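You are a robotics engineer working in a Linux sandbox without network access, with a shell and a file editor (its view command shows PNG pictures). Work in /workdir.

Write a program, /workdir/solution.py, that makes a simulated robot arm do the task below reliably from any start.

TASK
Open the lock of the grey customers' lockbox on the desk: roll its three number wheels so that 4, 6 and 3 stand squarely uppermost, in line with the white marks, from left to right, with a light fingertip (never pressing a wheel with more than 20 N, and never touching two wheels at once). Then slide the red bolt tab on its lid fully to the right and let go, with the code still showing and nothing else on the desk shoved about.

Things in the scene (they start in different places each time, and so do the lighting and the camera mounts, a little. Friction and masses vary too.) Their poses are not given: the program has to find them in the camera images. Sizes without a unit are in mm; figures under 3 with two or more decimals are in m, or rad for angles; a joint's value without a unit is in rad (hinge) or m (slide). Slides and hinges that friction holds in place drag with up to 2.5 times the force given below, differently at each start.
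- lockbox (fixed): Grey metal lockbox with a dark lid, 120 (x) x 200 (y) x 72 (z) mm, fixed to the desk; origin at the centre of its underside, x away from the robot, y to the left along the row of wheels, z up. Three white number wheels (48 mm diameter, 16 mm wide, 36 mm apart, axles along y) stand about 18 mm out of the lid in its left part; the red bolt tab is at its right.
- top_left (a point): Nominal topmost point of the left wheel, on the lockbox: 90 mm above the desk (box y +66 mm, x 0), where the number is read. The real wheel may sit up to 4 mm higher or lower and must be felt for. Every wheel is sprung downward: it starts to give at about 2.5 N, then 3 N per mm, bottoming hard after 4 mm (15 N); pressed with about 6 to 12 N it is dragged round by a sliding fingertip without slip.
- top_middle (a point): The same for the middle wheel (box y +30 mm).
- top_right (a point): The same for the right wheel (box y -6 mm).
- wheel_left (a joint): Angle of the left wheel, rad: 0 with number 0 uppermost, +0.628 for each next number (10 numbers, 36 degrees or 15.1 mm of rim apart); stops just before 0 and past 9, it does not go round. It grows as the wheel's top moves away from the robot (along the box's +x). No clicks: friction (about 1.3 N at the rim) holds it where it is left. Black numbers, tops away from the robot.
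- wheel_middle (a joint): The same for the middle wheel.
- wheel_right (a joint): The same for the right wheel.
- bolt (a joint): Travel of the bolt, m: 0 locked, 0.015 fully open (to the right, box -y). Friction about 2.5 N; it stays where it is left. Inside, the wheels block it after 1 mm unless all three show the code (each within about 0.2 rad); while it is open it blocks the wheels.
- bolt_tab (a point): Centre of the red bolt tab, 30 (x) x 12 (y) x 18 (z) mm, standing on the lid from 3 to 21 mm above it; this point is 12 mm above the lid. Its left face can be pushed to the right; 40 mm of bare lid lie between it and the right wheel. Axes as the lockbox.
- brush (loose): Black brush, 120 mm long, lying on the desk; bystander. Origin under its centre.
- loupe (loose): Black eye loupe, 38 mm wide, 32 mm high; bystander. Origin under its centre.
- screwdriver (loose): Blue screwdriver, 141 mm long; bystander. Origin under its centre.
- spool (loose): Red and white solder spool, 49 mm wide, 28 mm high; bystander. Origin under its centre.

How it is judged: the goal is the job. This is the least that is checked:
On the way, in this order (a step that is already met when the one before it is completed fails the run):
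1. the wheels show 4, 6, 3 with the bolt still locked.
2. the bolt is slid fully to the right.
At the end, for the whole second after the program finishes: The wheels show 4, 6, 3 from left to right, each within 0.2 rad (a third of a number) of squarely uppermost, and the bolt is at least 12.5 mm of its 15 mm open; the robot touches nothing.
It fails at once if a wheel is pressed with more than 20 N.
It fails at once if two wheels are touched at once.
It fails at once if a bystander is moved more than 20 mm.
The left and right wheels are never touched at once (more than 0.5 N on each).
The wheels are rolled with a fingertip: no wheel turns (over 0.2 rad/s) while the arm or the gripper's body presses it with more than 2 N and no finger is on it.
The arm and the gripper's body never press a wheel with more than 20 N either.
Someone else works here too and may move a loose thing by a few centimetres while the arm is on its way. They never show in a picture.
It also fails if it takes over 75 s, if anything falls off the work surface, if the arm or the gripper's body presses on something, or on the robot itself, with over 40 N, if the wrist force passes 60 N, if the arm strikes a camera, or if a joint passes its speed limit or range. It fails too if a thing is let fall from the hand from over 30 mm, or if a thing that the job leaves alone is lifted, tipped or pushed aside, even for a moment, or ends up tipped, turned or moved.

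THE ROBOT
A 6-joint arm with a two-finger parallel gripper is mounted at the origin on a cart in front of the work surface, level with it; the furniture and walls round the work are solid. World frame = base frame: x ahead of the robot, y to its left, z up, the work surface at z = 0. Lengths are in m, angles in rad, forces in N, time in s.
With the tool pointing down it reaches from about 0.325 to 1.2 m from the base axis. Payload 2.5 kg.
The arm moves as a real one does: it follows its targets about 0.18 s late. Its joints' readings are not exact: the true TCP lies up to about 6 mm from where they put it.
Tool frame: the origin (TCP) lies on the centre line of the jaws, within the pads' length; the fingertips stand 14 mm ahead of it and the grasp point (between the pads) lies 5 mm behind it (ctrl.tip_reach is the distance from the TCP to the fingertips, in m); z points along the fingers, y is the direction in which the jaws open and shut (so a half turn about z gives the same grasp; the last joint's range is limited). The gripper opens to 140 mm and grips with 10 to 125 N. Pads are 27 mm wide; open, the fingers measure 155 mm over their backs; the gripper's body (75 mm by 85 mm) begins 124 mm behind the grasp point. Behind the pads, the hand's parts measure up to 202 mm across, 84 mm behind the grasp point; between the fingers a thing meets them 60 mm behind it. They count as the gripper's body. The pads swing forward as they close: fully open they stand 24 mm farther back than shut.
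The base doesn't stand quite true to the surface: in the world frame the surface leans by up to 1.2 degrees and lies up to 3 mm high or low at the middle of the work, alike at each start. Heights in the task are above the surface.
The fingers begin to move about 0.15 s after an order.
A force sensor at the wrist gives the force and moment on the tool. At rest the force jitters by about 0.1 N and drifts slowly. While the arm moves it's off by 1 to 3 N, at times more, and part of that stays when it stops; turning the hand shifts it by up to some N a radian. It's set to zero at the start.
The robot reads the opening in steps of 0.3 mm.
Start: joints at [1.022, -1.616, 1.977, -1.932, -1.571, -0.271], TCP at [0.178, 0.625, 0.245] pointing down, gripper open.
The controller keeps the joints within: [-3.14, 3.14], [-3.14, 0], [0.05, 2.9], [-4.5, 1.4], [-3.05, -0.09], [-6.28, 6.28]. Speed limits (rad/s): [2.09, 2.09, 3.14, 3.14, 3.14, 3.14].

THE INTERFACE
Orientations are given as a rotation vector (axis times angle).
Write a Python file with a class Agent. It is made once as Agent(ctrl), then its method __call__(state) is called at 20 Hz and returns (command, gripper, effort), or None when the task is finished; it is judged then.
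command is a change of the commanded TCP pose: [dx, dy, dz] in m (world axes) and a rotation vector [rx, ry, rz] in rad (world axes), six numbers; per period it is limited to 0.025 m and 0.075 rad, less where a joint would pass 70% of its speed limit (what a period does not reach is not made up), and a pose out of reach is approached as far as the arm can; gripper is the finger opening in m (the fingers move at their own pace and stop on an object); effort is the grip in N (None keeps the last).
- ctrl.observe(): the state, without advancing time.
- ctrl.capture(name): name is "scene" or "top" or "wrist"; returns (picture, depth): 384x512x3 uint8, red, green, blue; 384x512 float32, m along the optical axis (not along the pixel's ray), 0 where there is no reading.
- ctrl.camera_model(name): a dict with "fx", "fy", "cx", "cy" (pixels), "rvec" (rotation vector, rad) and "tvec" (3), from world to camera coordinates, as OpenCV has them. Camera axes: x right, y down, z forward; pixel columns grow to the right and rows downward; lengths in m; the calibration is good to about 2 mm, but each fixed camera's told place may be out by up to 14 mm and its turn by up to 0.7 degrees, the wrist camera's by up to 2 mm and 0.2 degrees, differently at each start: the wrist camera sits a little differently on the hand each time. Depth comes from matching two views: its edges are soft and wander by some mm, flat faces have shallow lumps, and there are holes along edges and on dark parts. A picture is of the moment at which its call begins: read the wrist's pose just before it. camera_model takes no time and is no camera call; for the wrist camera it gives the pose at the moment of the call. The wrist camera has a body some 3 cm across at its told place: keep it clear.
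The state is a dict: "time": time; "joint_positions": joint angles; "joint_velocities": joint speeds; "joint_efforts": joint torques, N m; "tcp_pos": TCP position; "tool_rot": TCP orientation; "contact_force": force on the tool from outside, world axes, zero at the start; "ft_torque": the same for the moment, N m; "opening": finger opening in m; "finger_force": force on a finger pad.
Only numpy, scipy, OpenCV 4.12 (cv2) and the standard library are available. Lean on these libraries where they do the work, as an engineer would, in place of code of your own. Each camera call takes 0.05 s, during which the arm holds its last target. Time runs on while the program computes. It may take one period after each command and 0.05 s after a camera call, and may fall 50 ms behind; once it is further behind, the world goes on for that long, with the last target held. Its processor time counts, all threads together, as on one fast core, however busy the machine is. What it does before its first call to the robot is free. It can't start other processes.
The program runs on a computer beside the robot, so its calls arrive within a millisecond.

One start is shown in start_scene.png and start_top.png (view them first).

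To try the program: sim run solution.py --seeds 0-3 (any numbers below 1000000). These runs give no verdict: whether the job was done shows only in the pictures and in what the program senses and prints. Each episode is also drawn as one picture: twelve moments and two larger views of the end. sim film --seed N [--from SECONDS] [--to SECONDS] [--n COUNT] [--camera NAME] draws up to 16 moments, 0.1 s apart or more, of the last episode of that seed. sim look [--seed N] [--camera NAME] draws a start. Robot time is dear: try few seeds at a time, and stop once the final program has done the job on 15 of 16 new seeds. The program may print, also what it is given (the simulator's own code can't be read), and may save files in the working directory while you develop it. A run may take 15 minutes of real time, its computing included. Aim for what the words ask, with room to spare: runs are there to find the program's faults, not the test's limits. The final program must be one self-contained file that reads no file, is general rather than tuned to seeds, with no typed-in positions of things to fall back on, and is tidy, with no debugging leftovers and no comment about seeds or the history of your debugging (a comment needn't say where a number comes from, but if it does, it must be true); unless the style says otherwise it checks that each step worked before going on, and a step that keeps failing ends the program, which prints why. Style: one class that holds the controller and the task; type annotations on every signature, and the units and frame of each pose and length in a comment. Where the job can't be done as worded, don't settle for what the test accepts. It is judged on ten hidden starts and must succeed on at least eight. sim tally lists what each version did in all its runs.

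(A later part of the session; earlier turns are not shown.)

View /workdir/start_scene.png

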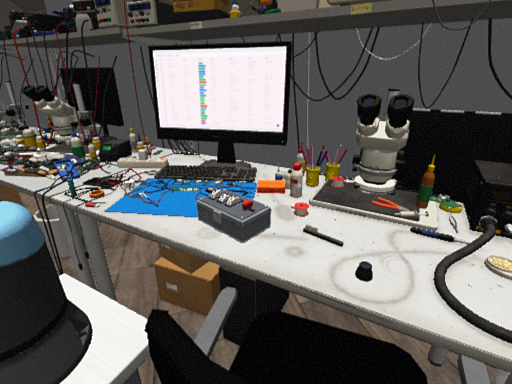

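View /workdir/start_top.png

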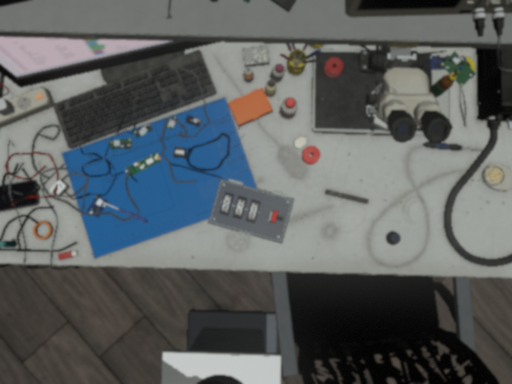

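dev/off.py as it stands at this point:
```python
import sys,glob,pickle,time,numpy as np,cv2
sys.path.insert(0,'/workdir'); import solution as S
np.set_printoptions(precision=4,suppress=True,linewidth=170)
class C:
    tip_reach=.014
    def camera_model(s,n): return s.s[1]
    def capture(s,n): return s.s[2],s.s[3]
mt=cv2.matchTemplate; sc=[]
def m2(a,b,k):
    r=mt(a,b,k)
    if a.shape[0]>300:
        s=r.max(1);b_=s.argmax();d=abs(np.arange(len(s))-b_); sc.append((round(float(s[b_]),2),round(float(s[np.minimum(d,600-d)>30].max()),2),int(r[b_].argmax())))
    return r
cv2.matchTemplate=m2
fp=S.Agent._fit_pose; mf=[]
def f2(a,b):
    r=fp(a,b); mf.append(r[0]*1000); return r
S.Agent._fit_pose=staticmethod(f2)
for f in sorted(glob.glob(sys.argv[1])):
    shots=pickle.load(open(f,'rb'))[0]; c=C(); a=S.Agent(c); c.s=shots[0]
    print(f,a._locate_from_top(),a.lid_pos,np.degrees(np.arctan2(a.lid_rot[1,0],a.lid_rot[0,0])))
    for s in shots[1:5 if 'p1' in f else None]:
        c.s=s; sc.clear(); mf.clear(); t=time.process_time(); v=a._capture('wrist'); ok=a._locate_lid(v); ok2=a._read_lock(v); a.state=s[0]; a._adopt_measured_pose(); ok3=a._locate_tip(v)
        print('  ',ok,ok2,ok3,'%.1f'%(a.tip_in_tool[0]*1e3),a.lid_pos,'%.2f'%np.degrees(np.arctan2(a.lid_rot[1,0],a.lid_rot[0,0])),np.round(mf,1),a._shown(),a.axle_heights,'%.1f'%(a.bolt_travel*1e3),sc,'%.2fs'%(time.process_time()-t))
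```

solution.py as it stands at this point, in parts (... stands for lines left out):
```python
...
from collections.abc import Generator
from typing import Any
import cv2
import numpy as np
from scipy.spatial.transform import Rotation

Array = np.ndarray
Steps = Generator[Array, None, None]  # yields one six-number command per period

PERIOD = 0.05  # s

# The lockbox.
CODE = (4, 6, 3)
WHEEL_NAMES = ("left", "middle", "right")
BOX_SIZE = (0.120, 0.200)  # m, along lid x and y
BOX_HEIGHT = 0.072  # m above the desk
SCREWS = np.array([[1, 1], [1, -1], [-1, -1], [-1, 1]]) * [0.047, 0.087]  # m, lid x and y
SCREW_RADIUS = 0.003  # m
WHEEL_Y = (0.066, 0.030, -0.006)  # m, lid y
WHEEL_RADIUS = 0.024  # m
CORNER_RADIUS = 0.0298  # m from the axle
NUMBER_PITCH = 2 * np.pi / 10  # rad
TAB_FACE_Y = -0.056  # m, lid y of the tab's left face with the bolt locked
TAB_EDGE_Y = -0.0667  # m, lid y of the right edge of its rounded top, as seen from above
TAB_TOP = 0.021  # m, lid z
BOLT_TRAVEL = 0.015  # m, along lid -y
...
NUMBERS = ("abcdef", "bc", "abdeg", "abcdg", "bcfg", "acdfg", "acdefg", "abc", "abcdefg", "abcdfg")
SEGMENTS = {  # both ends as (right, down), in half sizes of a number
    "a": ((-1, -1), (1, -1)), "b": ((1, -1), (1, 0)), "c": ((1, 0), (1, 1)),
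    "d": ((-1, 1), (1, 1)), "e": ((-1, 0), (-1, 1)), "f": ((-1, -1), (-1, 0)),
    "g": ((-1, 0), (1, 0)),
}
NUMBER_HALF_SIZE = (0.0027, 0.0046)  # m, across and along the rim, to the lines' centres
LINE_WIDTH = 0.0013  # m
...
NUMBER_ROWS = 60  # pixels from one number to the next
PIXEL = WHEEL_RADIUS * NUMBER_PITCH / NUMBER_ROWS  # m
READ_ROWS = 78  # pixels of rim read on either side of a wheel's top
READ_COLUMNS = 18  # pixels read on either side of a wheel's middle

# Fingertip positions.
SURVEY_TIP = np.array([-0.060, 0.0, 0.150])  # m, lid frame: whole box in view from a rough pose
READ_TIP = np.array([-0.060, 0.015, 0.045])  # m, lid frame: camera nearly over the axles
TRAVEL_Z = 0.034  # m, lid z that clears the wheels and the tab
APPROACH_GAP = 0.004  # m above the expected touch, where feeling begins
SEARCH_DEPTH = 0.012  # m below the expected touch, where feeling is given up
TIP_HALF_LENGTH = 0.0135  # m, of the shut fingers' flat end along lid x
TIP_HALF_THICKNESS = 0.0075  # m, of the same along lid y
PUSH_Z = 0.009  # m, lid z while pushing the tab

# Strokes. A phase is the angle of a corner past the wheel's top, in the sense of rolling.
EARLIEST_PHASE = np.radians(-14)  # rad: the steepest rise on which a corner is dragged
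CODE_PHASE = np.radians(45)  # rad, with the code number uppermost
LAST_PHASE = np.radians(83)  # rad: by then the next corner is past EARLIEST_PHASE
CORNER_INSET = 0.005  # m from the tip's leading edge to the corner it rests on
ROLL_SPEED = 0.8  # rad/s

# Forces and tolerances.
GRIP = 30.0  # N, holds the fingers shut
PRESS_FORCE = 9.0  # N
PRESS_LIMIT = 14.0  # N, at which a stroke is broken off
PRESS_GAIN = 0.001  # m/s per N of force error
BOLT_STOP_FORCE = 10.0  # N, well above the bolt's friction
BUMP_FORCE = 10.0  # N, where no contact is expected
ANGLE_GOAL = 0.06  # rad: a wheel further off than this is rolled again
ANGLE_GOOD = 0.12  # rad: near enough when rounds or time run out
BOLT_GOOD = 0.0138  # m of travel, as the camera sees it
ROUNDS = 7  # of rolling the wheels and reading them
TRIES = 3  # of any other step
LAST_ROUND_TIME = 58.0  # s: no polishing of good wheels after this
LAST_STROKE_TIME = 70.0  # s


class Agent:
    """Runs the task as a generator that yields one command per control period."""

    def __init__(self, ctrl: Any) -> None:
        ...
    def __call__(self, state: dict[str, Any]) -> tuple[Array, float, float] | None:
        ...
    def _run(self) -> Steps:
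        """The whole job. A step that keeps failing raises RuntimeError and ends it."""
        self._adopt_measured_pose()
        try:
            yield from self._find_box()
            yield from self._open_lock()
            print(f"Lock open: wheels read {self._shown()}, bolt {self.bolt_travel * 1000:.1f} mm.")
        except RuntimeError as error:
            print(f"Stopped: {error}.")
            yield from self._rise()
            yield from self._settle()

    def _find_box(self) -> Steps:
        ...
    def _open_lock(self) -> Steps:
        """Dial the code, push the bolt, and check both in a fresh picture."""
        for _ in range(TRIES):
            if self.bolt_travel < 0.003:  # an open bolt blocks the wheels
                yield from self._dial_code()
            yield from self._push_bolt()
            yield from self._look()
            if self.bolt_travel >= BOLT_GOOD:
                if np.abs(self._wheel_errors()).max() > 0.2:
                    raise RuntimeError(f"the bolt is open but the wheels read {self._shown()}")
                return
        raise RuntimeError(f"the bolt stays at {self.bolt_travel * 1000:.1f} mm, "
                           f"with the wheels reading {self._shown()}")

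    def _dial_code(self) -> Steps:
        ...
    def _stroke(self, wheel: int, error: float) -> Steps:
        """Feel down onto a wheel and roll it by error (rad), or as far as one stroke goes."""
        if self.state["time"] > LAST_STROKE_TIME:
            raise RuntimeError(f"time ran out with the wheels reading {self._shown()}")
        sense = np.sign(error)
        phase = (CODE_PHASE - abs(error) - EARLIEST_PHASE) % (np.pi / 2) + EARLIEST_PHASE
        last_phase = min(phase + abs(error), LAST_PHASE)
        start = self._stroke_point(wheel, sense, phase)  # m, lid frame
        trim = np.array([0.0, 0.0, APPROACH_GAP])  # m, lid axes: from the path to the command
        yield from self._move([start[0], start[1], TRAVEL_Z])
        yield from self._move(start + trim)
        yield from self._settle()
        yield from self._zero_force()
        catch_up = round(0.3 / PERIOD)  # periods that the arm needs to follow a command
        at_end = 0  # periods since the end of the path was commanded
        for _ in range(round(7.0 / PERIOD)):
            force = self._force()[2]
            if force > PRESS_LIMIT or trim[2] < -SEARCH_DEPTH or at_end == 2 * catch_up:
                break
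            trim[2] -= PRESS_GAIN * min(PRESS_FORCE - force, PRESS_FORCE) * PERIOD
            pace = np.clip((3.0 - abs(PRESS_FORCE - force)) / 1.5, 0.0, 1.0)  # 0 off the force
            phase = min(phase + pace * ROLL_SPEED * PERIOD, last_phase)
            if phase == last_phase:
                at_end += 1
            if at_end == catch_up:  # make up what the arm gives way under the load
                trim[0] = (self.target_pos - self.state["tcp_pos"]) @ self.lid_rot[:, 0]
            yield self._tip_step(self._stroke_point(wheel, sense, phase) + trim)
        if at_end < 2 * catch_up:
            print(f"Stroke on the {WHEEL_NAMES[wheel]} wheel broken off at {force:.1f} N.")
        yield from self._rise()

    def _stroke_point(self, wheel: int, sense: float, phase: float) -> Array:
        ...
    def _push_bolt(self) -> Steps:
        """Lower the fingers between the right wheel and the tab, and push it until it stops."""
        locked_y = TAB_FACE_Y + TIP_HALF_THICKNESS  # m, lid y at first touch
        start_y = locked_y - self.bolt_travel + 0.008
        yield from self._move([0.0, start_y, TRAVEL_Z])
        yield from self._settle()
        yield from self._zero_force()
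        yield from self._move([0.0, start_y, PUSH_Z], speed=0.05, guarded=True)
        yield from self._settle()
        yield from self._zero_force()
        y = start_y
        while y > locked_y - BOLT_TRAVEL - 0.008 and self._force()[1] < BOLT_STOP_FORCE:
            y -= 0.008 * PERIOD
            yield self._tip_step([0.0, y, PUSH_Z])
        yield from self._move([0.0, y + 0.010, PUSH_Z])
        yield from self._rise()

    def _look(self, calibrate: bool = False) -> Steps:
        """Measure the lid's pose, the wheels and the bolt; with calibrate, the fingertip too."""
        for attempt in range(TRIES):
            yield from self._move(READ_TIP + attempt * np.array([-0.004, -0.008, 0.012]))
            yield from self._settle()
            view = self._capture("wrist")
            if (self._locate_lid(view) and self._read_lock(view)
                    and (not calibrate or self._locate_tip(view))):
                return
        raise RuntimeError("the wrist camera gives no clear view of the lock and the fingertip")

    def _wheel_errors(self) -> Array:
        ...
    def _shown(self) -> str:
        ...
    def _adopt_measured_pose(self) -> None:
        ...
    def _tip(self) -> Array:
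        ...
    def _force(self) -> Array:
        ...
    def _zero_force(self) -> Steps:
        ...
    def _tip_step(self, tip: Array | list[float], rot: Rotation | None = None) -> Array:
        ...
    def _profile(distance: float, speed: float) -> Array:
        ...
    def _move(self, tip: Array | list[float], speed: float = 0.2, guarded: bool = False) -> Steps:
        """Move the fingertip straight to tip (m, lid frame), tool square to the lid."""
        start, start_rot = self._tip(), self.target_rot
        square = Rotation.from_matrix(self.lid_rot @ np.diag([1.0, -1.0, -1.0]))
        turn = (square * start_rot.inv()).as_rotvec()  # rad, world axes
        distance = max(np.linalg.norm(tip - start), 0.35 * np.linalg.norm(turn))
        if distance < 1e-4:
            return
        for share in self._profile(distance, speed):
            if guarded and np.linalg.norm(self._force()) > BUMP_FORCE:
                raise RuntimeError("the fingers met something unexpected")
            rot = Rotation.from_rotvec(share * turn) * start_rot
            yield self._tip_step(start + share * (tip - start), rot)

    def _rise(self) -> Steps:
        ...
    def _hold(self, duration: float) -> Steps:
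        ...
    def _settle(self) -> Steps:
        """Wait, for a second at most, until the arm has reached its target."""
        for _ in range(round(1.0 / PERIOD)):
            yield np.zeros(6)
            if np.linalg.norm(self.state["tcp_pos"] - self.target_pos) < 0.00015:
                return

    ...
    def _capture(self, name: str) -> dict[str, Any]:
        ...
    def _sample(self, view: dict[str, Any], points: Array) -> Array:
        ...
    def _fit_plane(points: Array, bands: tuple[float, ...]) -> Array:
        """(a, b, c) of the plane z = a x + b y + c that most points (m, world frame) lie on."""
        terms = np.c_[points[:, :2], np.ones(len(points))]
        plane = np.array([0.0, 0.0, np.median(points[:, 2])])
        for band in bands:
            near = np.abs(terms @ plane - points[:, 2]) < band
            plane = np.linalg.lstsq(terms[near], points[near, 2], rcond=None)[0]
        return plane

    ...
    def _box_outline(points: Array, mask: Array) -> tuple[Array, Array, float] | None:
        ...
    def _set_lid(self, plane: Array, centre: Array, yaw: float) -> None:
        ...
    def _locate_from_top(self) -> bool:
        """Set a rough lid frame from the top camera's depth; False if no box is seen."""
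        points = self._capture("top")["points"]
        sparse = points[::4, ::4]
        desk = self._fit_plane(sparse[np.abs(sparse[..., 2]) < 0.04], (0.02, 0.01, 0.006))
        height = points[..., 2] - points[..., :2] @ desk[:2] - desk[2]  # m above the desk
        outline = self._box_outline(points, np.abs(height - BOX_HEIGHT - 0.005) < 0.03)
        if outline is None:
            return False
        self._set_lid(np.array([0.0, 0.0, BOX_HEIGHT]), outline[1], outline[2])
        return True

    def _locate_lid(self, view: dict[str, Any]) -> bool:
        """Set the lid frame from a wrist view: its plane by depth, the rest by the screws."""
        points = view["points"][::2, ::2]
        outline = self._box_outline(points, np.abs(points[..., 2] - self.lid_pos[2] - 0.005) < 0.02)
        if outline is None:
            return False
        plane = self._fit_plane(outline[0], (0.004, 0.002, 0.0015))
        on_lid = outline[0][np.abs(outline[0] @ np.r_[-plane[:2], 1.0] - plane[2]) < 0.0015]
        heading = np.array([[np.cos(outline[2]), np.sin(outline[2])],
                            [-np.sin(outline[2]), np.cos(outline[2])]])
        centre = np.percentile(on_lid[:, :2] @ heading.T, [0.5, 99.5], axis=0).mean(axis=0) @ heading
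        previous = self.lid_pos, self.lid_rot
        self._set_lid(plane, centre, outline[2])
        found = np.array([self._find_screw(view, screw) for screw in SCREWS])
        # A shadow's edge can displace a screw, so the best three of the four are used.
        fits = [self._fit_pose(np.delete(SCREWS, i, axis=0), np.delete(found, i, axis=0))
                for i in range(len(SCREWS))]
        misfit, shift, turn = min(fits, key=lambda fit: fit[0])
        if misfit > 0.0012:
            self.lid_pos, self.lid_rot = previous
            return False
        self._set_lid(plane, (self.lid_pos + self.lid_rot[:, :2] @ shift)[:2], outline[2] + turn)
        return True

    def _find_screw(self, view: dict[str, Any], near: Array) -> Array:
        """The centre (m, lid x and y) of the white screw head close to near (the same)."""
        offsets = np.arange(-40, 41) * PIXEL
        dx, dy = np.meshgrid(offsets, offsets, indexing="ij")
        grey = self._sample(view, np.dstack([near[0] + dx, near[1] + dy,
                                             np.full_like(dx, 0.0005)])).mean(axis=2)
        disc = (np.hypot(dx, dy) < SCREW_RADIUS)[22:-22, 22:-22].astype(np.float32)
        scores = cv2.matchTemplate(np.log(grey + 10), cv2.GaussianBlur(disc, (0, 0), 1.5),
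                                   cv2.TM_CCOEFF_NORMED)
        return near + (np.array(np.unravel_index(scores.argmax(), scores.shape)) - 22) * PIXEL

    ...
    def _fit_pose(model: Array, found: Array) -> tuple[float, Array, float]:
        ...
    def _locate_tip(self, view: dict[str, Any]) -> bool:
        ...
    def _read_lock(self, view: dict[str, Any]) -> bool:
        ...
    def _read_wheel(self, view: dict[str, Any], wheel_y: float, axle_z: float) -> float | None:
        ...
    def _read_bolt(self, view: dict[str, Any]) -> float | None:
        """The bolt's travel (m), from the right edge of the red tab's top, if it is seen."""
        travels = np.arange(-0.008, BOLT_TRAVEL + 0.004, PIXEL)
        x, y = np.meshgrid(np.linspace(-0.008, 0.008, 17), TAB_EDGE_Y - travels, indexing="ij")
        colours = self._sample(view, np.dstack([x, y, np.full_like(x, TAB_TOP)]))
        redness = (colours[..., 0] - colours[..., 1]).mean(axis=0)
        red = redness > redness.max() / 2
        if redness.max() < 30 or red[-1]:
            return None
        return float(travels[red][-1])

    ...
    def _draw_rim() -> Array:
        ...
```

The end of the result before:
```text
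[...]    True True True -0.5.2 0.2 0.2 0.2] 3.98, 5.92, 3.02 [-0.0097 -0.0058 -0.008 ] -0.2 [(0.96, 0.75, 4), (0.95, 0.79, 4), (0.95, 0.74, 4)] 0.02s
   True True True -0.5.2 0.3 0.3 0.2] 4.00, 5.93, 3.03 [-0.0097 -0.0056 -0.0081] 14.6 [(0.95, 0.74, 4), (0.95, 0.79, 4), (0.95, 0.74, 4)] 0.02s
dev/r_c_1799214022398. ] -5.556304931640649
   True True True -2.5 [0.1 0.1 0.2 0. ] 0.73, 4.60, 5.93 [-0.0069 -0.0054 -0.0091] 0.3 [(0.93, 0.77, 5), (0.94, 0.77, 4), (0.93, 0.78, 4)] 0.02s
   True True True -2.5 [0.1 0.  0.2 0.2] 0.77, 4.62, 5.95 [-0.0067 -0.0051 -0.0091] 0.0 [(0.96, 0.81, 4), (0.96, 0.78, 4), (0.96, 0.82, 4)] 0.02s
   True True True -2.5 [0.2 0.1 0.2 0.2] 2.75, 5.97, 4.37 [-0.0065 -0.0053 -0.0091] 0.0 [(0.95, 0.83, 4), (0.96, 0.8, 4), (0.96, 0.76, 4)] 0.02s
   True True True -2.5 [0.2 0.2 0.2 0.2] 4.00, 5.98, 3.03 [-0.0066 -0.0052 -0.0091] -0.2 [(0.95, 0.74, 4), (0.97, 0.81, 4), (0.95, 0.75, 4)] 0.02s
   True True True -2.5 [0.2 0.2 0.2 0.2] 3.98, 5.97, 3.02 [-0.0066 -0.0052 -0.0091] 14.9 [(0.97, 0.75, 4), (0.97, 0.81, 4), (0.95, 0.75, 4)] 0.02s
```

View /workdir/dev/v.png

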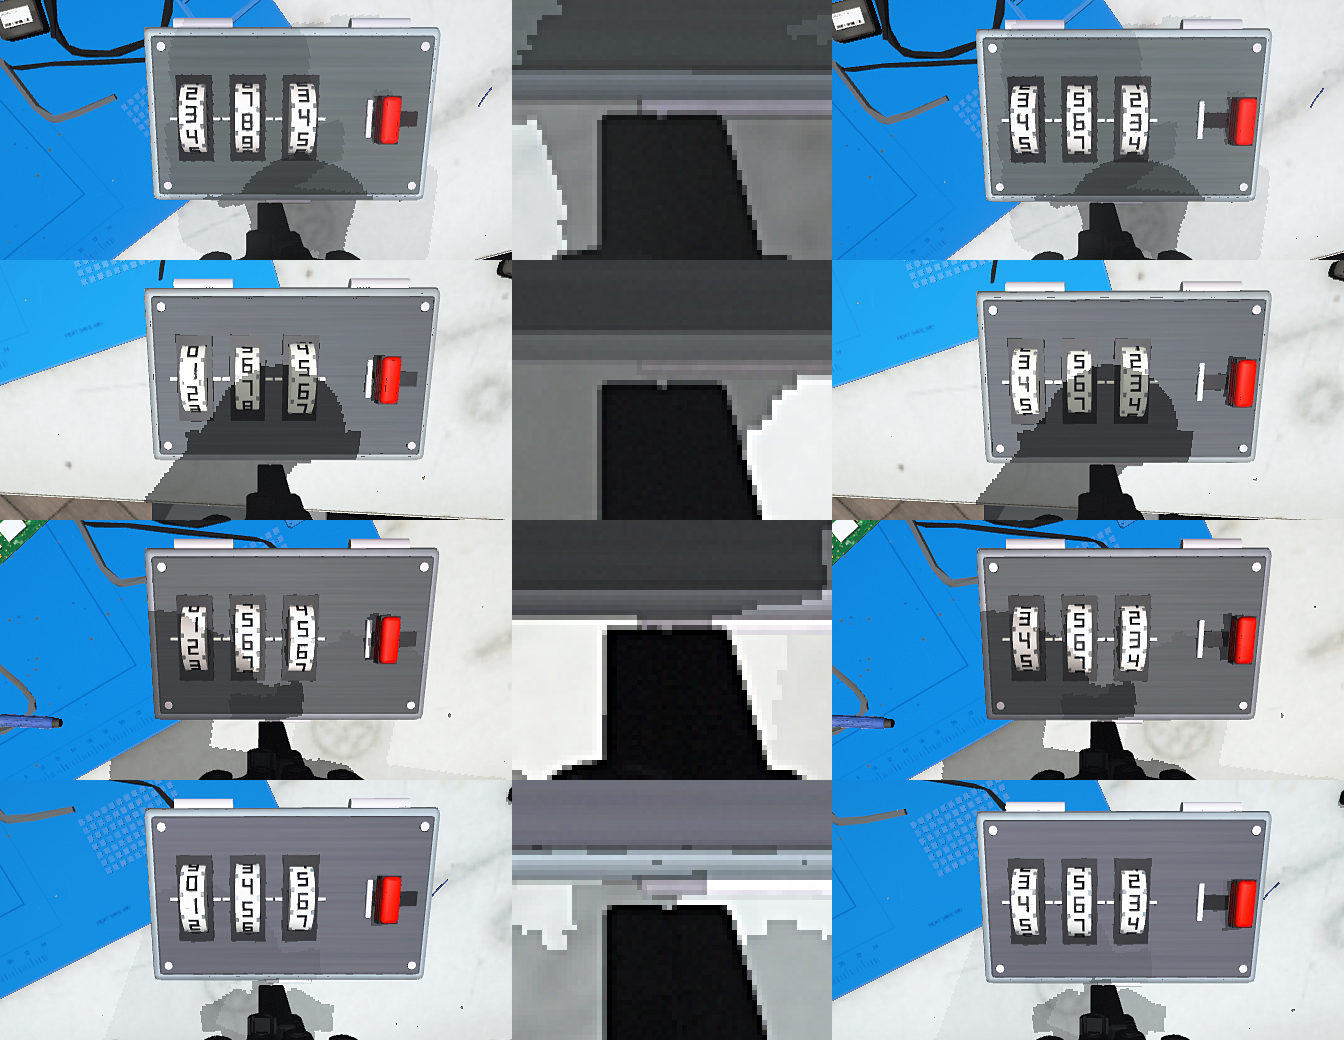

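```bash
cd /workdir && python3 - <<'E'
s=open('solution.py').read()
def rep(a,b):
    global s
    assert s.count(a)==1,a
    s=s.replace(a,b)
rep("""        catch_up = round(0.3 / PERIOD)  # periods that the arm needs to follow a command
        at_end = 0  # periods since the end of the path was commanded
        for _ in range(round(7.0 / PERIOD)):
            force = self._force()[2]
            if force > PRESS_LIMIT or trim[2] < -SEARCH_DEPTH or at_end == 2 * catch_up:
                break
""","""        finishing = last_phase < LAST_PHASE
        dwell = 2 * CATCH_UP if finishing else CATCH_UP  # periods left at the path's end
        for _ in range(round(STROKE_TIME / PERIOD)):
            force = self._force()[2]
            if force > PRESS_LIMIT or trim[2] < -SEARCH_DEPTH or dwell == 0:
                break
""")
rep("""                at_end += 1
            if at_end == catch_up:  # make up what the arm gives way under the load
                trim[0] = (self.target_pos - self.state["tcp_pos"]) @ self.lid_rot[:, 0]
""","""                dwell -= 1
                if finishing and dwell == CATCH_UP:  # make up what the arm yields under load
                    trim[0] = (self.target_pos - self.state["tcp_pos"]) @ self.lid_rot[:, 0]
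""")
rep("if at_end < 2 * catch_up:","if dwell:")
rep("PERIOD = 0.05  # s\n","PERIOD = 0.05  # s\nCATCH_UP = 6  # periods that the arm needs to follow a command\n")
rep("ROLL_SPEED = 0.8  # rad/s\n","ROLL_SPEED = 0.8  # rad/s\nSTROKE_TIME = 7.0  # s at most, feeling included\n")
rep("PUSH_Z = 0.009  # m, lid z while pushing the tab\n","""PUSH_Z = 0.009  # m, lid z while pushing the tab
PUSH_MARGIN = 0.008  # m along lid y, before the tab and past its expected stop
PUSH_SPEED = 0.008  # m/s
""")
rep("READ_TIP = np.array([-0.060, 0.015, 0.045])  # m, lid frame: camera nearly over the axles\n","READ_TIP = np.array([-0.060, 0.015, 0.045])  # m, lid frame: camera nearly over the axles\nREAD_SHIFT = np.array([-0.004, -0.008, 0.012])  # m, lid axes: added for each further try\n")
rep("attempt * np.array([-0.004, -0.008, 0.012])","attempt * READ_SHIFT")
rep("start_y = locked_y - self.bolt_travel + 0.008","start_y = locked_y - self.bolt_travel + PUSH_MARGIN  # m, lid y")
rep("BOLT_TRAVEL - 0.008 and","BOLT_TRAVEL - PUSH_MARGIN and")
rep("y -= 0.008 * PERIOD","y -= PUSH_SPEED * PERIOD")
rep("[0.0, y + 0.010, PUSH_Z]","[0.0, y + PUSH_MARGIN, PUSH_Z]")
rep("BOLT_GOOD = 0.0138  # m of travel, as the camera sees it\n","""ANGLE_UNLOCKED = 0.2  # rad: the most that the lock accepts
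BOLT_SHUT = 0.003  # m of travel, up to which the bolt counts as locked
BOLT_GOOD = 0.0138  # m of travel, as the camera sees it
""")
rep("self.bolt_travel < 0.003:","self.bolt_travel < BOLT_SHUT:")
rep(".max() > 0.2:",".max() > ANGLE_UNLOCKED:")
rep("LAST_ROUND_TIME = 58.0","LAST_ROUND_TIME = 55.0")
rep("LAST_STROKE_TIME = 70.0  # s","LAST_STROKE_TIME = 63.0  # s: a later stroke would leave no time for the bolt")
rep("""        distance = max(np.linalg.norm(tip - start), 0.35 * np.linalg.norm(turn))
""","""        distance = max(np.linalg.norm(tip - start), 0.35 * np.linalg.norm(turn))  # 1 rad as 0.35 m
""")
rep("self.target_pos) < 0.00015:","self.target_pos) < 0.00015:  # m")
rep('''"""(a, b, c) of the plane z = a x + b y + c that most points (m, world frame) lie on."""''','''"""(a, b, c) of the plane z = a x + b y + c that most points (m, world frame) lie on.

        It is refitted to the points within each of the bands (m) in turn.
        """''')
rep("""its points, centre (m, world) and yaw.\"\"\"""","""points, centre (m, world), yaw (rad).\"\"\"""")
rep("""        points = view["points"][::2, ::2]
        outline = self._box_outline(points, np.abs(points[..., 2] - self.lid_pos[2] - 0.005) < 0.02)
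""","""        points = view["points"][::2, ::2]  # m, world frame
        height = points[..., 2] - self.lid_pos[2]  # m above the lid as last known
        outline = self._box_outline(points, (height > -0.015) & (height < 0.025))
""")
rep("""        plane = self._fit_plane(outline[0], (0.004, 0.002, 0.0015))
        on_lid = outline[0][np.abs(outline[0] @ np.r_[-plane[:2], 1.0] - plane[2]) < 0.0015]
        heading = np.array([[np.cos(outline[2]), np.sin(outline[2])],
                            [-np.sin(outline[2]), np.cos(outline[2])]])
        centre = np.percentile(on_lid[:, :2] @ heading.T, [0.5, 99.5], axis=0).mean(axis=0) @ heading
        previous = self.lid_pos, self.lid_rot
        self._set_lid(plane, centre, outline[2])
""","""        patch, _, yaw = outline
        plane = self._fit_plane(patch, (0.004, 0.002, 0.0015))
        on_lid = patch[np.abs(patch @ np.r_[-plane[:2], 1.0] - plane[2]) < 0.0015]  # m, world
        axes = np.array([[np.cos(yaw), np.sin(yaw)], [-np.sin(yaw), np.cos(yaw)]])
        sides = np.percentile(on_lid[:, :2] @ axes.T, [0.5, 99.5], axis=0)  # m along those axes
        previous = self.lid_pos, self.lid_rot
        self._set_lid(plane, sides.mean(axis=0) @ axes, yaw)
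""")
rep("if misfit > 0.0012:","if misfit > 0.0012:  # m")
rep("[:2], outline[2] + turn)","[:2], yaw + turn)")
rep("""        points = self._capture("top")["points"]
""","""        points = self._capture("top")["points"]  # m, world frame
""")
rep("offsets = np.arange(-40, 41) * PIXEL\n","offsets = np.arange(-40, 41) * PIXEL  # m along lid x and y\n")
rep("BOLT_TRAVEL + 0.004, PIXEL)\n","BOLT_TRAVEL + 0.004, PIXEL)  # m along lid -y\n")
rep("""            print(f"Lock open: wheels read {self._shown()}, bolt {self.bolt_travel * 1000:.1f} mm.")""","""            print(f"Lock open: wheels {self._shown()}, bolt {self.bolt_travel * 1000:.1f} mm.")""")
open('solution.py','w').write(s)
E
awk 'length>100' solution.py; python3 dev/off.py 'dev/r_c_*.pkl' | cut -c1-120 | head -7; cat solution.py
```

```text
dev/r_c_1799214015293.pkl True [ 0.5466 -0.0436  0.072 ] -17.13874053955078
   True True True -1.0 [ 0.56   -0.0445  0.0725] -16.58 [0.3 0.5 0.4 0.6] 3.27, 7.95, 4.13 [-0.0052 -0.0043 -0.0029] 0.3
   True True True -1.0 [ 0.5599 -0.0446  0.0725] -16.62 [0.4 0.4 0.4 0.5] 3.27, 7.95, 4.15 [-0.0053 -0.0045 -0.0026] 0.0
   True True True -1.0 [ 0.56   -0.0443  0.0724] -16.65 [0.4 0.3 0.4 0.3] 3.98, 7.37, 2.98 [-0.0053 -0.0044 -0.0026] 0.3
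   True True True -1.0 [ 0.56   -0.0446  0.0724] -16.65 [0.4 0.3 0.4 0.3] 3.98, 6.02, 2.98 [-0.0053 -0.0046 -0.0025] 0.0
   True True True -1.0 [ 0.56   -0.0443  0.0725] -16.67 [0.4 0.3 0.4 0.3] 3.98, 6.02, 3.00 [-0.0052 -0.0044 -0.0026] 15.
dev/r_c_1799214018309.pkl True [ 0.4973 -0.1157  0.072 ] 4.781602382659907
"""Dial 4-6-3 on the lockbox with the shut fingertips, then push its bolt open.

The top camera finds the box roughly. The wrist camera then fixes the lid's pose from
its four screws and reads each wheel's angle by matching the unrolled rim against a
drawing of the numbers. The wheels are rolled at a regulated force and read again after
each round of strokes, and the bolt is pushed to its stop and checked in a last picture.

To the touch a wheel is not round: four corners that no picture shows stand about 6 mm
out of its rim, 45 degrees to either side of the code number and of its opposite. A
fingertip jams on a corner that is still rising steeply, so a stroke covers a quarter
turn at most and keeps to the falling side of the wheel (see Agent._stroke_point).

Units: m, rad, N, s. Frames:
  world  the robot's base frame.
  lid    origin at the centre of the lid's top face, axes as the lockbox's
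         (x away from the robot, y left along the row of wheels, z up).
"""
from collections.abc import Generator
from typing import Any

import cv2
import numpy as np
from scipy.spatial.transform import Rotation

Array = np.ndarray
Steps = Generator[Array, None, None]  # yields one six-number command per period

PERIOD = 0.05  # s
CATCH_UP = 6  # periods that the arm needs to follow a command

# The lockbox.
CODE = (4, 6, 3)
WHEEL_NAMES = ("left", "middle", "right")
BOX_SIZE = (0.120, 0.200)  # m, along lid x and y
BOX_HEIGHT = 0.072  # m above the desk
SCREWS = np.array([[1, 1], [1, -1], [-1, -1], [-1, 1]]) * [0.047, 0.087]  # m, lid x and y
SCREW_RADIUS = 0.003  # m
WHEEL_Y = (0.066, 0.030, -0.006)  # m, lid y
WHEEL_RADIUS = 0.024  # m
CORNER_RADIUS = 0.0298  # m from the axle
NUMBER_PITCH = 2 * np.pi / 10  # rad
TAB_FACE_Y = -0.056  # m, lid y of the tab's left face with the bolt locked
TAB_EDGE_Y = -0.0667  # m, lid y of the right edge of its rounded top, as seen from above
TAB_TOP = 0.021  # m, lid z
BOLT_TRAVEL = 0.015  # m, along lid -y

# The seven-segment numbers.
NUMBERS = ("abcdef", "bc", "abdeg", "abcdg", "bcfg", "acdfg", "acdefg", "abc", "abcdefg", "abcdfg")
SEGMENTS = {  # both ends as (right, down), in half sizes of a number
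    "a": ((-1, -1), (1, -1)), "b": ((1, -1), (1, 0)), "c": ((1, 0), (1, 1)),
    "d": ((-1, 1), (1, 1)), "e": ((-1, 0), (-1, 1)), "f": ((-1, -1), (-1, 0)),
    "g": ((-1, 0), (1, 0)),
}
NUMBER_HALF_SIZE = (0.0027, 0.0046)  # m, across and along the rim, to the lines' centres
LINE_WIDTH = 0.0013  # m

# Rectified pictures.
NUMBER_ROWS = 60  # pixels from one number to the next
PIXEL = WHEEL_RADIUS * NUMBER_PITCH / NUMBER_ROWS  # m
READ_ROWS = 78  # pixels of rim read on either side of a wheel's top
READ_COLUMNS = 18  # pixels read on either side of a wheel's middle

# Fingertip positions.
SURVEY_TIP = np.array([-0.060, 0.0, 0.150])  # m, lid frame: whole box in view from a rough pose
READ_TIP = np.array([-0.060, 0.015, 0.045])  # m, lid frame: camera nearly over the axles
READ_SHIFT = np.array([-0.004, -0.008, 0.012])  # m, lid axes: added for each further try
TRAVEL_Z = 0.034  # m, lid z that clears the wheels and the tab
APPROACH_GAP = 0.004  # m above the expected touch, where feeling begins
SEARCH_DEPTH = 0.012  # m below the expected touch, where feeling is given up
TIP_HALF_LENGTH = 0.0135  # m, of the shut fingers' flat end along lid x
TIP_HALF_THICKNESS = 0.0075  # m, of the same along lid y
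PUSH_Z = 0.009  # m, lid z while pushing the tab
PUSH_MARGIN = 0.008  # m along lid y, before the tab and past its expected stop
PUSH_SPEED = 0.008  # m/s

# Strokes. A phase is the angle of a corner past the wheel's top, in the sense of rolling.
EARLIEST_PHASE = np.radians(-14)  # rad: the steepest rise on which a corner is dragged
CODE_PHASE = np.radians(45)  # rad, with the code number uppermost
LAST_PHASE = np.radians(83)  # rad: by then the next corner is past EARLIEST_PHASE
CORNER_INSET = 0.005  # m from the tip's leading edge to the corner it rests on
ROLL_SPEED = 0.8  # rad/s
STROKE_TIME = 7.0  # s at most, feeling included

# Forces and tolerances.
GRIP = 30.0  # N, holds the fingers shut
PRESS_FORCE = 9.0  # N
PRESS_LIMIT = 14.0  # N, at which a stroke is broken off
PRESS_GAIN = 0.001  # m/s per N of force error
BOLT_STOP_FORCE = 10.0  # N, well above the bolt's friction
BUMP_FORCE = 10.0  # N, where no contact is expected
ANGLE_GOAL = 0.06  # rad: a wheel further off than this is rolled again
ANGLE_GOOD = 0.12  # rad: near enough when rounds or time run out
ANGLE_UNLOCKED = 0.2  # rad: the most that the lock accepts
BOLT_SHUT = 0.003  # m of travel, up to which the bolt counts as locked
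BOLT_GOOD = 0.0138  # m of travel, as the camera sees it
ROUNDS = 7  # of rolling the wheels and reading them
TRIES = 3  # of any other step
LAST_ROUND_TIME = 55.0  # s: no polishing of good wheels after this
LAST_STROKE_TIME = 63.0  # s: a later stroke would leave no time for the bolt


class Agent:
    """Runs the task as a generator that yields one command per control period."""

    def __init__(self, ctrl: Any) -> None:
        self.ctrl = ctrl
        self.state: dict[str, Any] = {}
        self.target_pos = np.zeros(3)  # m, commanded TCP, world frame
        self.target_rot = Rotation.identity()  # commanded tool orientation, world frame
        self.tip_in_tool = np.array([0.0, 0.0, ctrl.tip_reach])  # m, tool frame
        self.force_zero = np.zeros(3)  # N, world axes
        self.lid_pos = np.zeros(3)  # m, lid origin, world frame
        self.lid_rot = np.eye(3)  # lid axes to world axes
        self.axle_heights = np.zeros(3)  # m, lid z as seen
        self.wheel_angles = np.zeros(3)  # rad, as the wheels' joints count them
        self.bolt_travel = 0.0  # m
        self.rim_drawing = self._draw_rim()
        self.steps = self._run()

    def __call__(self, state: dict[str, Any]) -> tuple[Array, float, float] | None:
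        self.state = state
        command = next(self.steps, None)
        return None if command is None else (command, 0.0, GRIP)

    # ------------------------------------------------------------------ task

    def _run(self) -> Steps:
        """The whole job. A step that keeps failing raises RuntimeError and ends it."""
        self._adopt_measured_pose()
        try:
            yield from self._find_box()
            yield from self._open_lock()
            print(f"Lock open: wheels {self._shown()}, bolt {self.bolt_travel * 1000:.1f} mm.")
        except RuntimeError as error:
            print(f"Stopped: {error}.")
            yield from self._rise()
            yield from self._settle()

    def _find_box(self) -> Steps:
        """Find the box from above, go to it, and refine its pose with the wrist camera."""
        for _ in range(TRIES):
            if self._locate_from_top():
                break
        else:
            raise RuntimeError("the top camera shows no lockbox")
        yield from self._move(SURVEY_TIP, speed=0.42)
        yield from self._settle()
        self._adopt_measured_pose()
        for _ in range(TRIES):
            if self._locate_lid(self._capture("wrist")):
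                break
        else:
            raise RuntimeError("the wrist camera cannot make out the lockbox's lid")
        yield from self._look(calibrate=True)

    def _open_lock(self) -> Steps:
        """Dial the code, push the bolt, and check both in a fresh picture."""
        for _ in range(TRIES):
            if self.bolt_travel < BOLT_SHUT:  # an open bolt blocks the wheels
                yield from self._dial_code()
            yield from self._push_bolt()
            yield from self._look()
            if self.bolt_travel >= BOLT_GOOD:
                if np.abs(self._wheel_errors()).max() > ANGLE_UNLOCKED:
                    raise RuntimeError(f"the bolt is open but the wheels read {self._shown()}")
                return
        raise RuntimeError(f"the bolt stays at {self.bolt_travel * 1000:.1f} mm, "
                           f"with the wheels reading {self._shown()}")

    def _dial_code(self) -> Steps:
        """Give each wheel that is off one stroke and read them again, until the code shows."""
        for _ in range(ROUNDS):
            errors = self._wheel_errors()
            tolerance = ANGLE_GOAL if self.state["time"] < LAST_ROUND_TIME else ANGLE_GOOD
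            wrong = np.flatnonzero(np.abs(errors) > tolerance)
            if not len(wrong):
                return
            for wheel in wrong:
                yield from self._stroke(int(wheel), errors[wheel])
            yield from self._look()
        if np.abs(self._wheel_errors()).max() > ANGLE_GOOD:
            raise RuntimeError(f"the wheels still read {self._shown()} after {ROUNDS} rounds")

    def _stroke(self, wheel: int, error: float) -> Steps:
        """Feel down onto a wheel and roll it by error (rad), or as far as one stroke goes."""
        if self.state["time"] > LAST_STROKE_TIME:
            raise RuntimeError(f"time ran out with the wheels reading {self._shown()}")
        sense = np.sign(error)
        phase = (CODE_PHASE - abs(error) - EARLIEST_PHASE) % (np.pi / 2) + EARLIEST_PHASE
        last_phase = min(phase + abs(error), LAST_PHASE)
        start = self._stroke_point(wheel, sense, phase)  # m, lid frame
        trim = np.array([0.0, 0.0, APPROACH_GAP])  # m, lid axes: from the path to the command
        yield from self._move([start[0], start[1], TRAVEL_Z])
        yield from self._move(start + trim)
        yield from self._settle()
        yield from self._zero_force()
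        finishing = last_phase < LAST_PHASE
        dwell = 2 * CATCH_UP if finishing else CATCH_UP  # periods left at the path's end
        for _ in range(round(STROKE_TIME / PERIOD)):
            force = self._force()[2]
            if force > PRESS_LIMIT or trim[2] < -SEARCH_DEPTH or dwell == 0:
                break
            trim[2] -= PRESS_GAIN * min(PRESS_FORCE - force, PRESS_FORCE) * PERIOD
            pace = np.clip((3.0 - abs(PRESS_FORCE - force)) / 1.5, 0.0, 1.0)  # 0 off the force
            phase = min(phase + pace * ROLL_SPEED * PERIOD, last_phase)
            if phase == last_phase:
                dwell -= 1
                if finishing and dwell == CATCH_UP:  # make up what the arm yields under load
                    trim[0] = (self.target_pos - self.state["tcp_pos"]) @ self.lid_rot[:, 0]
            yield self._tip_step(self._stroke_point(wheel, sense, phase) + trim)
        if dwell:
            print(f"Stroke on the {WHEEL_NAMES[wheel]} wheel broken off at {force:.1f} N.")
        yield from self._rise()

    def _stroke_point(self, wheel: int, sense: float, phase: float) -> Array:
        """Where the fingertip (m, lid frame) is at a phase (rad) when it rolls without slip.

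        Its flat end first rides on the corner, then on the rim once the corner has sunk
        below it, and at last its trailing edge goes down with the rim, ahead of the next
        corner. sense is +1 for rolling along lid x and -1 against it.
        """
        handover = np.arccos(WHEEL_RADIUS / CORNER_RADIUS)  # rad, phase from corner to rim
        on_corner = min(phase, handover)
        edge = CORNER_RADIUS * np.sin(on_corner) + CORNER_INSET - 2 * TIP_HALF_LENGTH  # m
        edge += WHEEL_RADIUS * (phase - on_corner)  # trailing edge, ahead of the axle
        height = CORNER_RADIUS * np.cos(on_corner)  # m above the axle
        if edge > 0:
            tilt = edge / WHEEL_RADIUS
            edge, height = WHEEL_RADIUS * np.sin(tilt), WHEEL_RADIUS * np.cos(tilt)
        return np.array([sense * (edge + TIP_HALF_LENGTH), WHEEL_Y[wheel],
                         self.axle_heights[wheel] + height])

    def _push_bolt(self) -> Steps:
        """Lower the fingers between the right wheel and the tab, and push it until it stops."""
        locked_y = TAB_FACE_Y + TIP_HALF_THICKNESS  # m, lid y at first touch
        start_y = locked_y - self.bolt_travel + PUSH_MARGIN  # m, lid y
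        yield from self._move([0.0, start_y, TRAVEL_Z])
        yield from self._settle()
        yield from self._zero_force()
        yield from self._move([0.0, start_y, PUSH_Z], speed=0.05, guarded=True)
        yield from self._settle()
        yield from self._zero_force()
        y = start_y
        while y > locked_y - BOLT_TRAVEL - PUSH_MARGIN and self._force()[1] < BOLT_STOP_FORCE:
            y -= PUSH_SPEED * PERIOD
            yield self._tip_step([0.0, y, PUSH_Z])
        yield from self._move([0.0, y + PUSH_MARGIN, PUSH_Z])
        yield from self._rise()

    def _look(self, calibrate: bool = False) -> Steps:
        """Measure the lid's pose, the wheels and the bolt; with calibrate, the fingertip too."""
        for attempt in range(TRIES):
            yield from self._move(READ_TIP + attempt * READ_SHIFT)
            yield from self._settle()
            view = self._capture("wrist")
            if (self._locate_lid(view) and self._read_lock(view)
                    and (not calibrate or self._locate_tip(view))):
                return
        raise RuntimeError("the wrist camera gives no clear view of the lock and the fingertip")

    def _wheel_errors(self) -> Array:
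        """The angle (rad) that each wheel has yet to turn."""
        return np.array(CODE) * NUMBER_PITCH - self.wheel_angles

    def _shown(self) -> str:
        """The last reading of the wheels, in numbers."""
        return ", ".join(f"{angle / NUMBER_PITCH:.2f}" for angle in self.wheel_angles)

    # ---------------------------------------------------------------- motion

    def _adopt_measured_pose(self) -> None:
        """Take the resting arm's measured pose as the commanded one."""
        self.target_pos = np.array(self.state["tcp_pos"])
        self.target_rot = Rotation.from_rotvec(self.state["tool_rot"])

    def _tip(self) -> Array:
        """The commanded fingertip position (m, lid frame)."""
        tip = self.target_pos + self.target_rot.apply(self.tip_in_tool)
        return (tip - self.lid_pos) @ self.lid_rot

    def _force(self) -> Array:
        """The force on the tool since it was last zeroed (N, lid axes)."""
        return (self.state["contact_force"] - self.force_zero) @ self.lid_rot

    def _zero_force(self) -> Steps:
        """Take the present force reading as zero; the tool must be at rest and free."""
        first = np.array(self.state["contact_force"])
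        yield from self._hold(PERIOD)
        self.force_zero = (first + self.state["contact_force"]) / 2

    def _tip_step(self, tip: Array | list[float], rot: Rotation | None = None) -> Array:
        """The command that puts the fingertip at tip (m, lid frame), turned to rot (world)."""
        rot = self.target_rot if rot is None else rot
        pos = self.lid_pos + self.lid_rot @ tip - rot.apply(self.tip_in_tool)
        command = np.r_[pos - self.target_pos, (rot * self.target_rot.inv()).as_rotvec()]
        self.target_pos, self.target_rot = pos, rot
        return command

    @staticmethod
    def _profile(distance: float, speed: float) -> Array:
        """Shares of a smooth move of distance (m), one per period, peaking below speed (m/s)."""
        duration = max(np.pi / 2 * distance / speed, np.sqrt(distance / 0.1), 0.2)  # s
        periods = int(np.ceil(duration / PERIOD))
        return (1 - np.cos(np.pi * np.arange(1, periods + 1) / periods)) / 2

    def _move(self, tip: Array | list[float], speed: float = 0.2, guarded: bool = False) -> Steps:
        """Move the fingertip straight to tip (m, lid frame), tool square to the lid."""
        start, start_rot = self._tip(), self.target_rot
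        square = Rotation.from_matrix(self.lid_rot @ np.diag([1.0, -1.0, -1.0]))
        turn = (square * start_rot.inv()).as_rotvec()  # rad, world axes
        distance = max(np.linalg.norm(tip - start), 0.35 * np.linalg.norm(turn))  # 1 rad as 0.35 m
        if distance < 1e-4:
            return
        for share in self._profile(distance, speed):
            if guarded and np.linalg.norm(self._force()) > BUMP_FORCE:
                raise RuntimeError("the fingers met something unexpected")
            rot = Rotation.from_rotvec(share * turn) * start_rot
            yield self._tip_step(start + share * (tip - start), rot)

    def _rise(self) -> Steps:
        """Lift the fingertip straight up, clear of the wheels and the tab."""
        x, y, z = self._tip()
        if z < TRAVEL_Z:
            yield from self._move([x, y, TRAVEL_Z])

    def _hold(self, duration: float) -> Steps:
        """Keep the target for duration (s)."""
        for _ in range(round(duration / PERIOD)):
            yield np.zeros(6)

    def _settle(self) -> Steps:
        """Wait, for a second at most, until the arm has reached its target."""
        for _ in range(round(1.0 / PERIOD)):
            yield np.zeros(6)
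            if np.linalg.norm(self.state["tcp_pos"] - self.target_pos) < 0.00015:  # m
                return

    # ---------------------------------------------------------------- vision

    def _capture(self, name: str) -> dict[str, Any]:
        """A camera's model with its picture and a point (m, world frame) for each pixel."""
        view = dict(self.ctrl.camera_model(name))
        picture, depth = self.ctrl.capture(name)
        rot = Rotation.from_rotvec(view["rvec"]).as_matrix()  # world axes to camera axes
        rows, columns = np.indices(depth.shape)
        rays = np.dstack([(columns - view["cx"]) / view["fx"], (rows - view["cy"]) / view["fy"],
                          np.ones(depth.shape)])
        points = (rays * depth[..., None] - view["tvec"]) @ rot
        points[depth <= 0] = np.nan
        return view | {"rot": rot, "picture": picture, "points": points}

    def _sample(self, view: dict[str, Any], points: Array) -> Array:
        """The colours that a view shows at a grid of points (m, lid frame)."""
        seen = (points @ self.lid_rot.T + self.lid_pos) @ view["rot"].T + view["tvec"]
        pixels = seen[..., :2] / seen[..., 2:] * [view["fx"], view["fy"]] + [view["cx"], view["cy"]]
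        return cv2.remap(view["picture"], pixels.astype(np.float32), None,
                         cv2.INTER_LINEAR).astype(np.float32)

    @staticmethod
    def _fit_plane(points: Array, bands: tuple[float, ...]) -> Array:
        """(a, b, c) of the plane z = a x + b y + c that most points (m, world frame) lie on.

        It is refitted to the points within each of the bands (m) in turn.
        """
        terms = np.c_[points[:, :2], np.ones(len(points))]
        plane = np.array([0.0, 0.0, np.median(points[:, 2])])
        for band in bands:
            near = np.abs(terms @ plane - points[:, 2]) < band
            plane = np.linalg.lstsq(terms[near], points[near, 2], rcond=None)[0]
        return plane

    @staticmethod
    def _box_outline(points: Array, mask: Array) -> tuple[Array, Array, float] | None:
        """The patch of mask that has the box's size: points, centre (m, world), yaw (rad)."""
        mask = cv2.morphologyEx(mask.astype(np.uint8), cv2.MORPH_CLOSE, np.ones((3, 3)))
        mask = cv2.morphologyEx(mask, cv2.MORPH_OPEN, np.ones((5, 5)))
        count, labels, stats, _ = cv2.connectedComponentsWithStats(mask)
        best, least_misfit = None, 0.045  # m, summed over both sides
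        for label in range(1, count):
            if stats[label, cv2.CC_STAT_AREA] < 1500:
                continue
            patch = points[(labels == label) & np.isfinite(points[..., 2])]
            centre, sides, degrees = cv2.minAreaRect(patch[:, :2].astype(np.float32))
            misfit = np.abs(np.sort(sides) - BOX_SIZE).sum()
            if misfit < least_misfit:
                yaw = np.radians(degrees + (90 if sides[0] > sides[1] else 0))  # of the short side
                yaw = (yaw + np.pi / 2) % np.pi - np.pi / 2
                best, least_misfit = (patch, np.array(centre), yaw), misfit
        return best

    def _set_lid(self, plane: Array, centre: Array, yaw: float) -> None:
        """Set the lid frame on a plane from its centre (m, world x and y) and yaw (rad)."""
        heading = np.array([np.cos(yaw), np.sin(yaw)])
        x_axis = np.r_[heading, heading @ plane[:2]]
        z_axis = np.r_[-plane[:2], 1.0]
        axes = np.c_[x_axis, np.cross(z_axis, x_axis), z_axis]
        self.lid_rot = axes / np.linalg.norm(axes, axis=0)
        self.lid_pos = np.r_[centre, np.r_[centre, 1.0] @ plane]

    def _locate_from_top(self) -> bool:
        """Set a rough lid frame from the top camera's depth; False if no box is seen."""
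        points = self._capture("top")["points"]  # m, world frame
        sparse = points[::4, ::4]
        desk = self._fit_plane(sparse[np.abs(sparse[..., 2]) < 0.04], (0.02, 0.01, 0.006))
        height = points[..., 2] - points[..., :2] @ desk[:2] - desk[2]  # m above the desk
        outline = self._box_outline(points, np.abs(height - BOX_HEIGHT - 0.005) < 0.03)
        if outline is None:
            return False
        self._set_lid(np.array([0.0, 0.0, BOX_HEIGHT]), outline[1], outline[2])
        return True

    def _locate_lid(self, view: dict[str, Any]) -> bool:
        """Set the lid frame from a wrist view: its plane by depth, the rest by the screws."""
        points = view["points"][::2, ::2]  # m, world frame
        height = points[..., 2] - self.lid_pos[2]  # m above the lid as last known
        outline = self._box_outline(points, (height > -0.015) & (height < 0.025))
        if outline is None:
            return False
        patch, _, yaw = outline
        plane = self._fit_plane(patch, (0.004, 0.002, 0.0015))
        on_lid = patch[np.abs(patch @ np.r_[-plane[:2], 1.0] - plane[2]) < 0.0015]  # m, world
        axes = np.array([[np.cos(yaw), np.sin(yaw)], [-np.sin(yaw), np.cos(yaw)]])
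        sides = np.percentile(on_lid[:, :2] @ axes.T, [0.5, 99.5], axis=0)  # m along those axes
        previous = self.lid_pos, self.lid_rot
        self._set_lid(plane, sides.mean(axis=0) @ axes, yaw)
        found = np.array([self._find_screw(view, screw) for screw in SCREWS])
        # A shadow's edge can displace a screw, so the best three of the four are used.
        fits = [self._fit_pose(np.delete(SCREWS, i, axis=0), np.delete(found, i, axis=0))
                for i in range(len(SCREWS))]
        misfit, shift, turn = min(fits, key=lambda fit: fit[0])
        if misfit > 0.0012:  # m
            self.lid_pos, self.lid_rot = previous
            return False
        self._set_lid(plane, (self.lid_pos + self.lid_rot[:, :2] @ shift)[:2], yaw + turn)
        return True

    def _find_screw(self, view: dict[str, Any], near: Array) -> Array:
        """The centre (m, lid x and y) of the white screw head close to near (the same)."""
        offsets = np.arange(-40, 41) * PIXEL  # m along lid x and y
        dx, dy = np.meshgrid(offsets, offsets, indexing="ij")
        grey = self._sample(view, np.dstack([near[0] + dx, near[1] + dy,
                                             np.full_like(dx, 0.0005)])).mean(axis=2)
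        disc = (np.hypot(dx, dy) < SCREW_RADIUS)[22:-22, 22:-22].astype(np.float32)
        scores = cv2.matchTemplate(np.log(grey + 10), cv2.GaussianBlur(disc, (0, 0), 1.5),
                                   cv2.TM_CCOEFF_NORMED)
        return near + (np.array(np.unravel_index(scores.argmax(), scores.shape)) - 22) * PIXEL

    @staticmethod
    def _fit_pose(model: Array, found: Array) -> tuple[float, Array, float]:
        """Largest misfit (m), shift (m) and turn (rad) laying model on found (m, lid x and y)."""
        a, b = model @ [1, 1j], found @ [1, 1j]
        turn = np.angle(np.vdot(a - a.mean(), b - b.mean()))
        shifts = b - a * np.exp(1j * turn)
        shift = shifts.mean()
        return np.abs(shifts - shift).max(), np.array([shift.real, shift.imag]), turn

    def _locate_tip(self, view: dict[str, Any]) -> bool:
        """Correct the tip's tool x by where a wrist view shows its far edge; False if unseen.

        This takes the wrist camera's mounting error out of the strokes.
        """
        shifts = np.arange(-0.009, 0.007, PIXEL)  # m along tool x, from on the finger outward
        x, y = np.meshgrid(TIP_HALF_LENGTH + shifts, np.linspace(-0.004, 0.004, 9))
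        in_tool = np.dstack([x, y, np.full_like(x, self.ctrl.tip_reach)])
        in_world = in_tool @ self.target_rot.as_matrix().T + self.target_pos
        grey = np.median(self._sample(view, (in_world - self.lid_pos) @ self.lid_rot), axis=(0, 2))
        beyond = np.flatnonzero(grey > np.median(grey[:8]) + 20)  # brighter than the black finger
        if not len(beyond) or abs(shifts[beyond[0]]) > 0.0065:
            return False
        self.tip_in_tool[0] = shifts[beyond[0]]
        return True

    def _read_lock(self, view: dict[str, Any]) -> bool:
        """Measure the wheels' heights and angles and the bolt's travel; False if unsure."""
        points = (view["points"] - self.lid_pos) @ self.lid_rot  # m, lid frame
        x, y, z = np.moveaxis(points, 2, 0)
        central = (np.abs(x) < 0.012) & (z > 0.005) & (z < 0.028)
        for wheel, wheel_y in enumerate(WHEEL_Y):
            rim = central & (np.abs(y - wheel_y) < 0.004)
            if rim.sum() < 50:
                return False
            axle_z = np.median(z[rim] - np.sqrt(WHEEL_RADIUS ** 2 - x[rim] ** 2))
            angle = self._read_wheel(view, wheel_y, axle_z)
            if angle is None:
                return False
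            self.axle_heights[wheel], self.wheel_angles[wheel] = axle_z, angle
        travel = self._read_bolt(view)
        if travel is None:
            return False
        self.bolt_travel = travel
        return True

    def _read_wheel(self, view: dict[str, Any], wheel_y: float, axle_z: float) -> float | None:
        """The angle (rad) of the wheel centred at wheel_y, axle_z (m, lid frame), if clear."""
        tilt, across = np.meshgrid(-np.arange(-READ_ROWS, READ_ROWS + 1) * PIXEL / WHEEL_RADIUS,
                                   -np.arange(-READ_COLUMNS, READ_COLUMNS + 1) * PIXEL,
                                   indexing="ij")
        grey = self._sample(view, np.dstack([WHEEL_RADIUS * np.sin(tilt), wheel_y + across,
                                             axle_z + WHEEL_RADIUS * np.cos(tilt)])).mean(axis=2)
        white = cv2.morphologyEx(grey, cv2.MORPH_CLOSE, np.ones((13, 13)))  # evens out shadows
        ink = 1 - grey / np.maximum(white, 1.0)
        scores = cv2.matchTemplate(self.rim_drawing, ink, cv2.TM_CCOEFF_NORMED).max(axis=1)
        best = int(scores.argmax())
        apart = np.abs(np.arange(len(scores)) - best)
        rival = scores[np.minimum(apart, len(scores) - apart) > NUMBER_ROWS // 2].max()
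        if scores[best] < 0.55 or scores[best] - rival < 0.04:
            return None
        return (best / NUMBER_ROWS - 0.5) * NUMBER_PITCH

    def _read_bolt(self, view: dict[str, Any]) -> float | None:
        """The bolt's travel (m), from the right edge of the red tab's top, if it is seen."""
        travels = np.arange(-0.008, BOLT_TRAVEL + 0.004, PIXEL)  # m along lid -y
        x, y = np.meshgrid(np.linspace(-0.008, 0.008, 17), TAB_EDGE_Y - travels, indexing="ij")
        colours = self._sample(view, np.dstack([x, y, np.full_like(x, TAB_TOP)]))
        redness = (colours[..., 0] - colours[..., 1]).mean(axis=0)
        red = redness > redness.max() / 2
        if redness.max() < 30 or red[-1]:
            return None
        return float(travels[red][-1])

    @staticmethod
    def _draw_rim() -> Array:
        """A wheel's unrolled numbers (ink 1, white 0), one turn from half a number before 0.

        It is padded so that a strip of READ_ROWS and READ_COLUMNS can slide over all of it.
        """
        fine = 5  # drawn finer, then shrunk
        rows, columns = NUMBER_ROWS * fine, (2 * READ_COLUMNS + 9) * fine
        tiles = np.zeros((len(NUMBERS), rows, columns), np.float32)
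        centre = np.array([columns - 1, rows - 1]) / 2
        half_size, half_line = np.array(NUMBER_HALF_SIZE), LINE_WIDTH / 2
        for tile, segments in zip(tiles, NUMBERS):
            for segment in segments:
                ends = SEGMENTS[segment] * half_size + [[-half_line], [half_line]]  # m
                corners = np.rint(centre + ends / PIXEL * fine).astype(int).tolist()
                cv2.rectangle(tile, corners[0], corners[1], 1.0, cv2.FILLED)
        rim = cv2.resize(np.vstack(tiles), None, fx=1 / fine, fy=1 / fine,
                         interpolation=cv2.INTER_AREA)
        return cv2.GaussianBlur(np.pad(rim, ((READ_ROWS, READ_ROWS), (0, 0)), "wrap"), (0, 0), 1.3)
```

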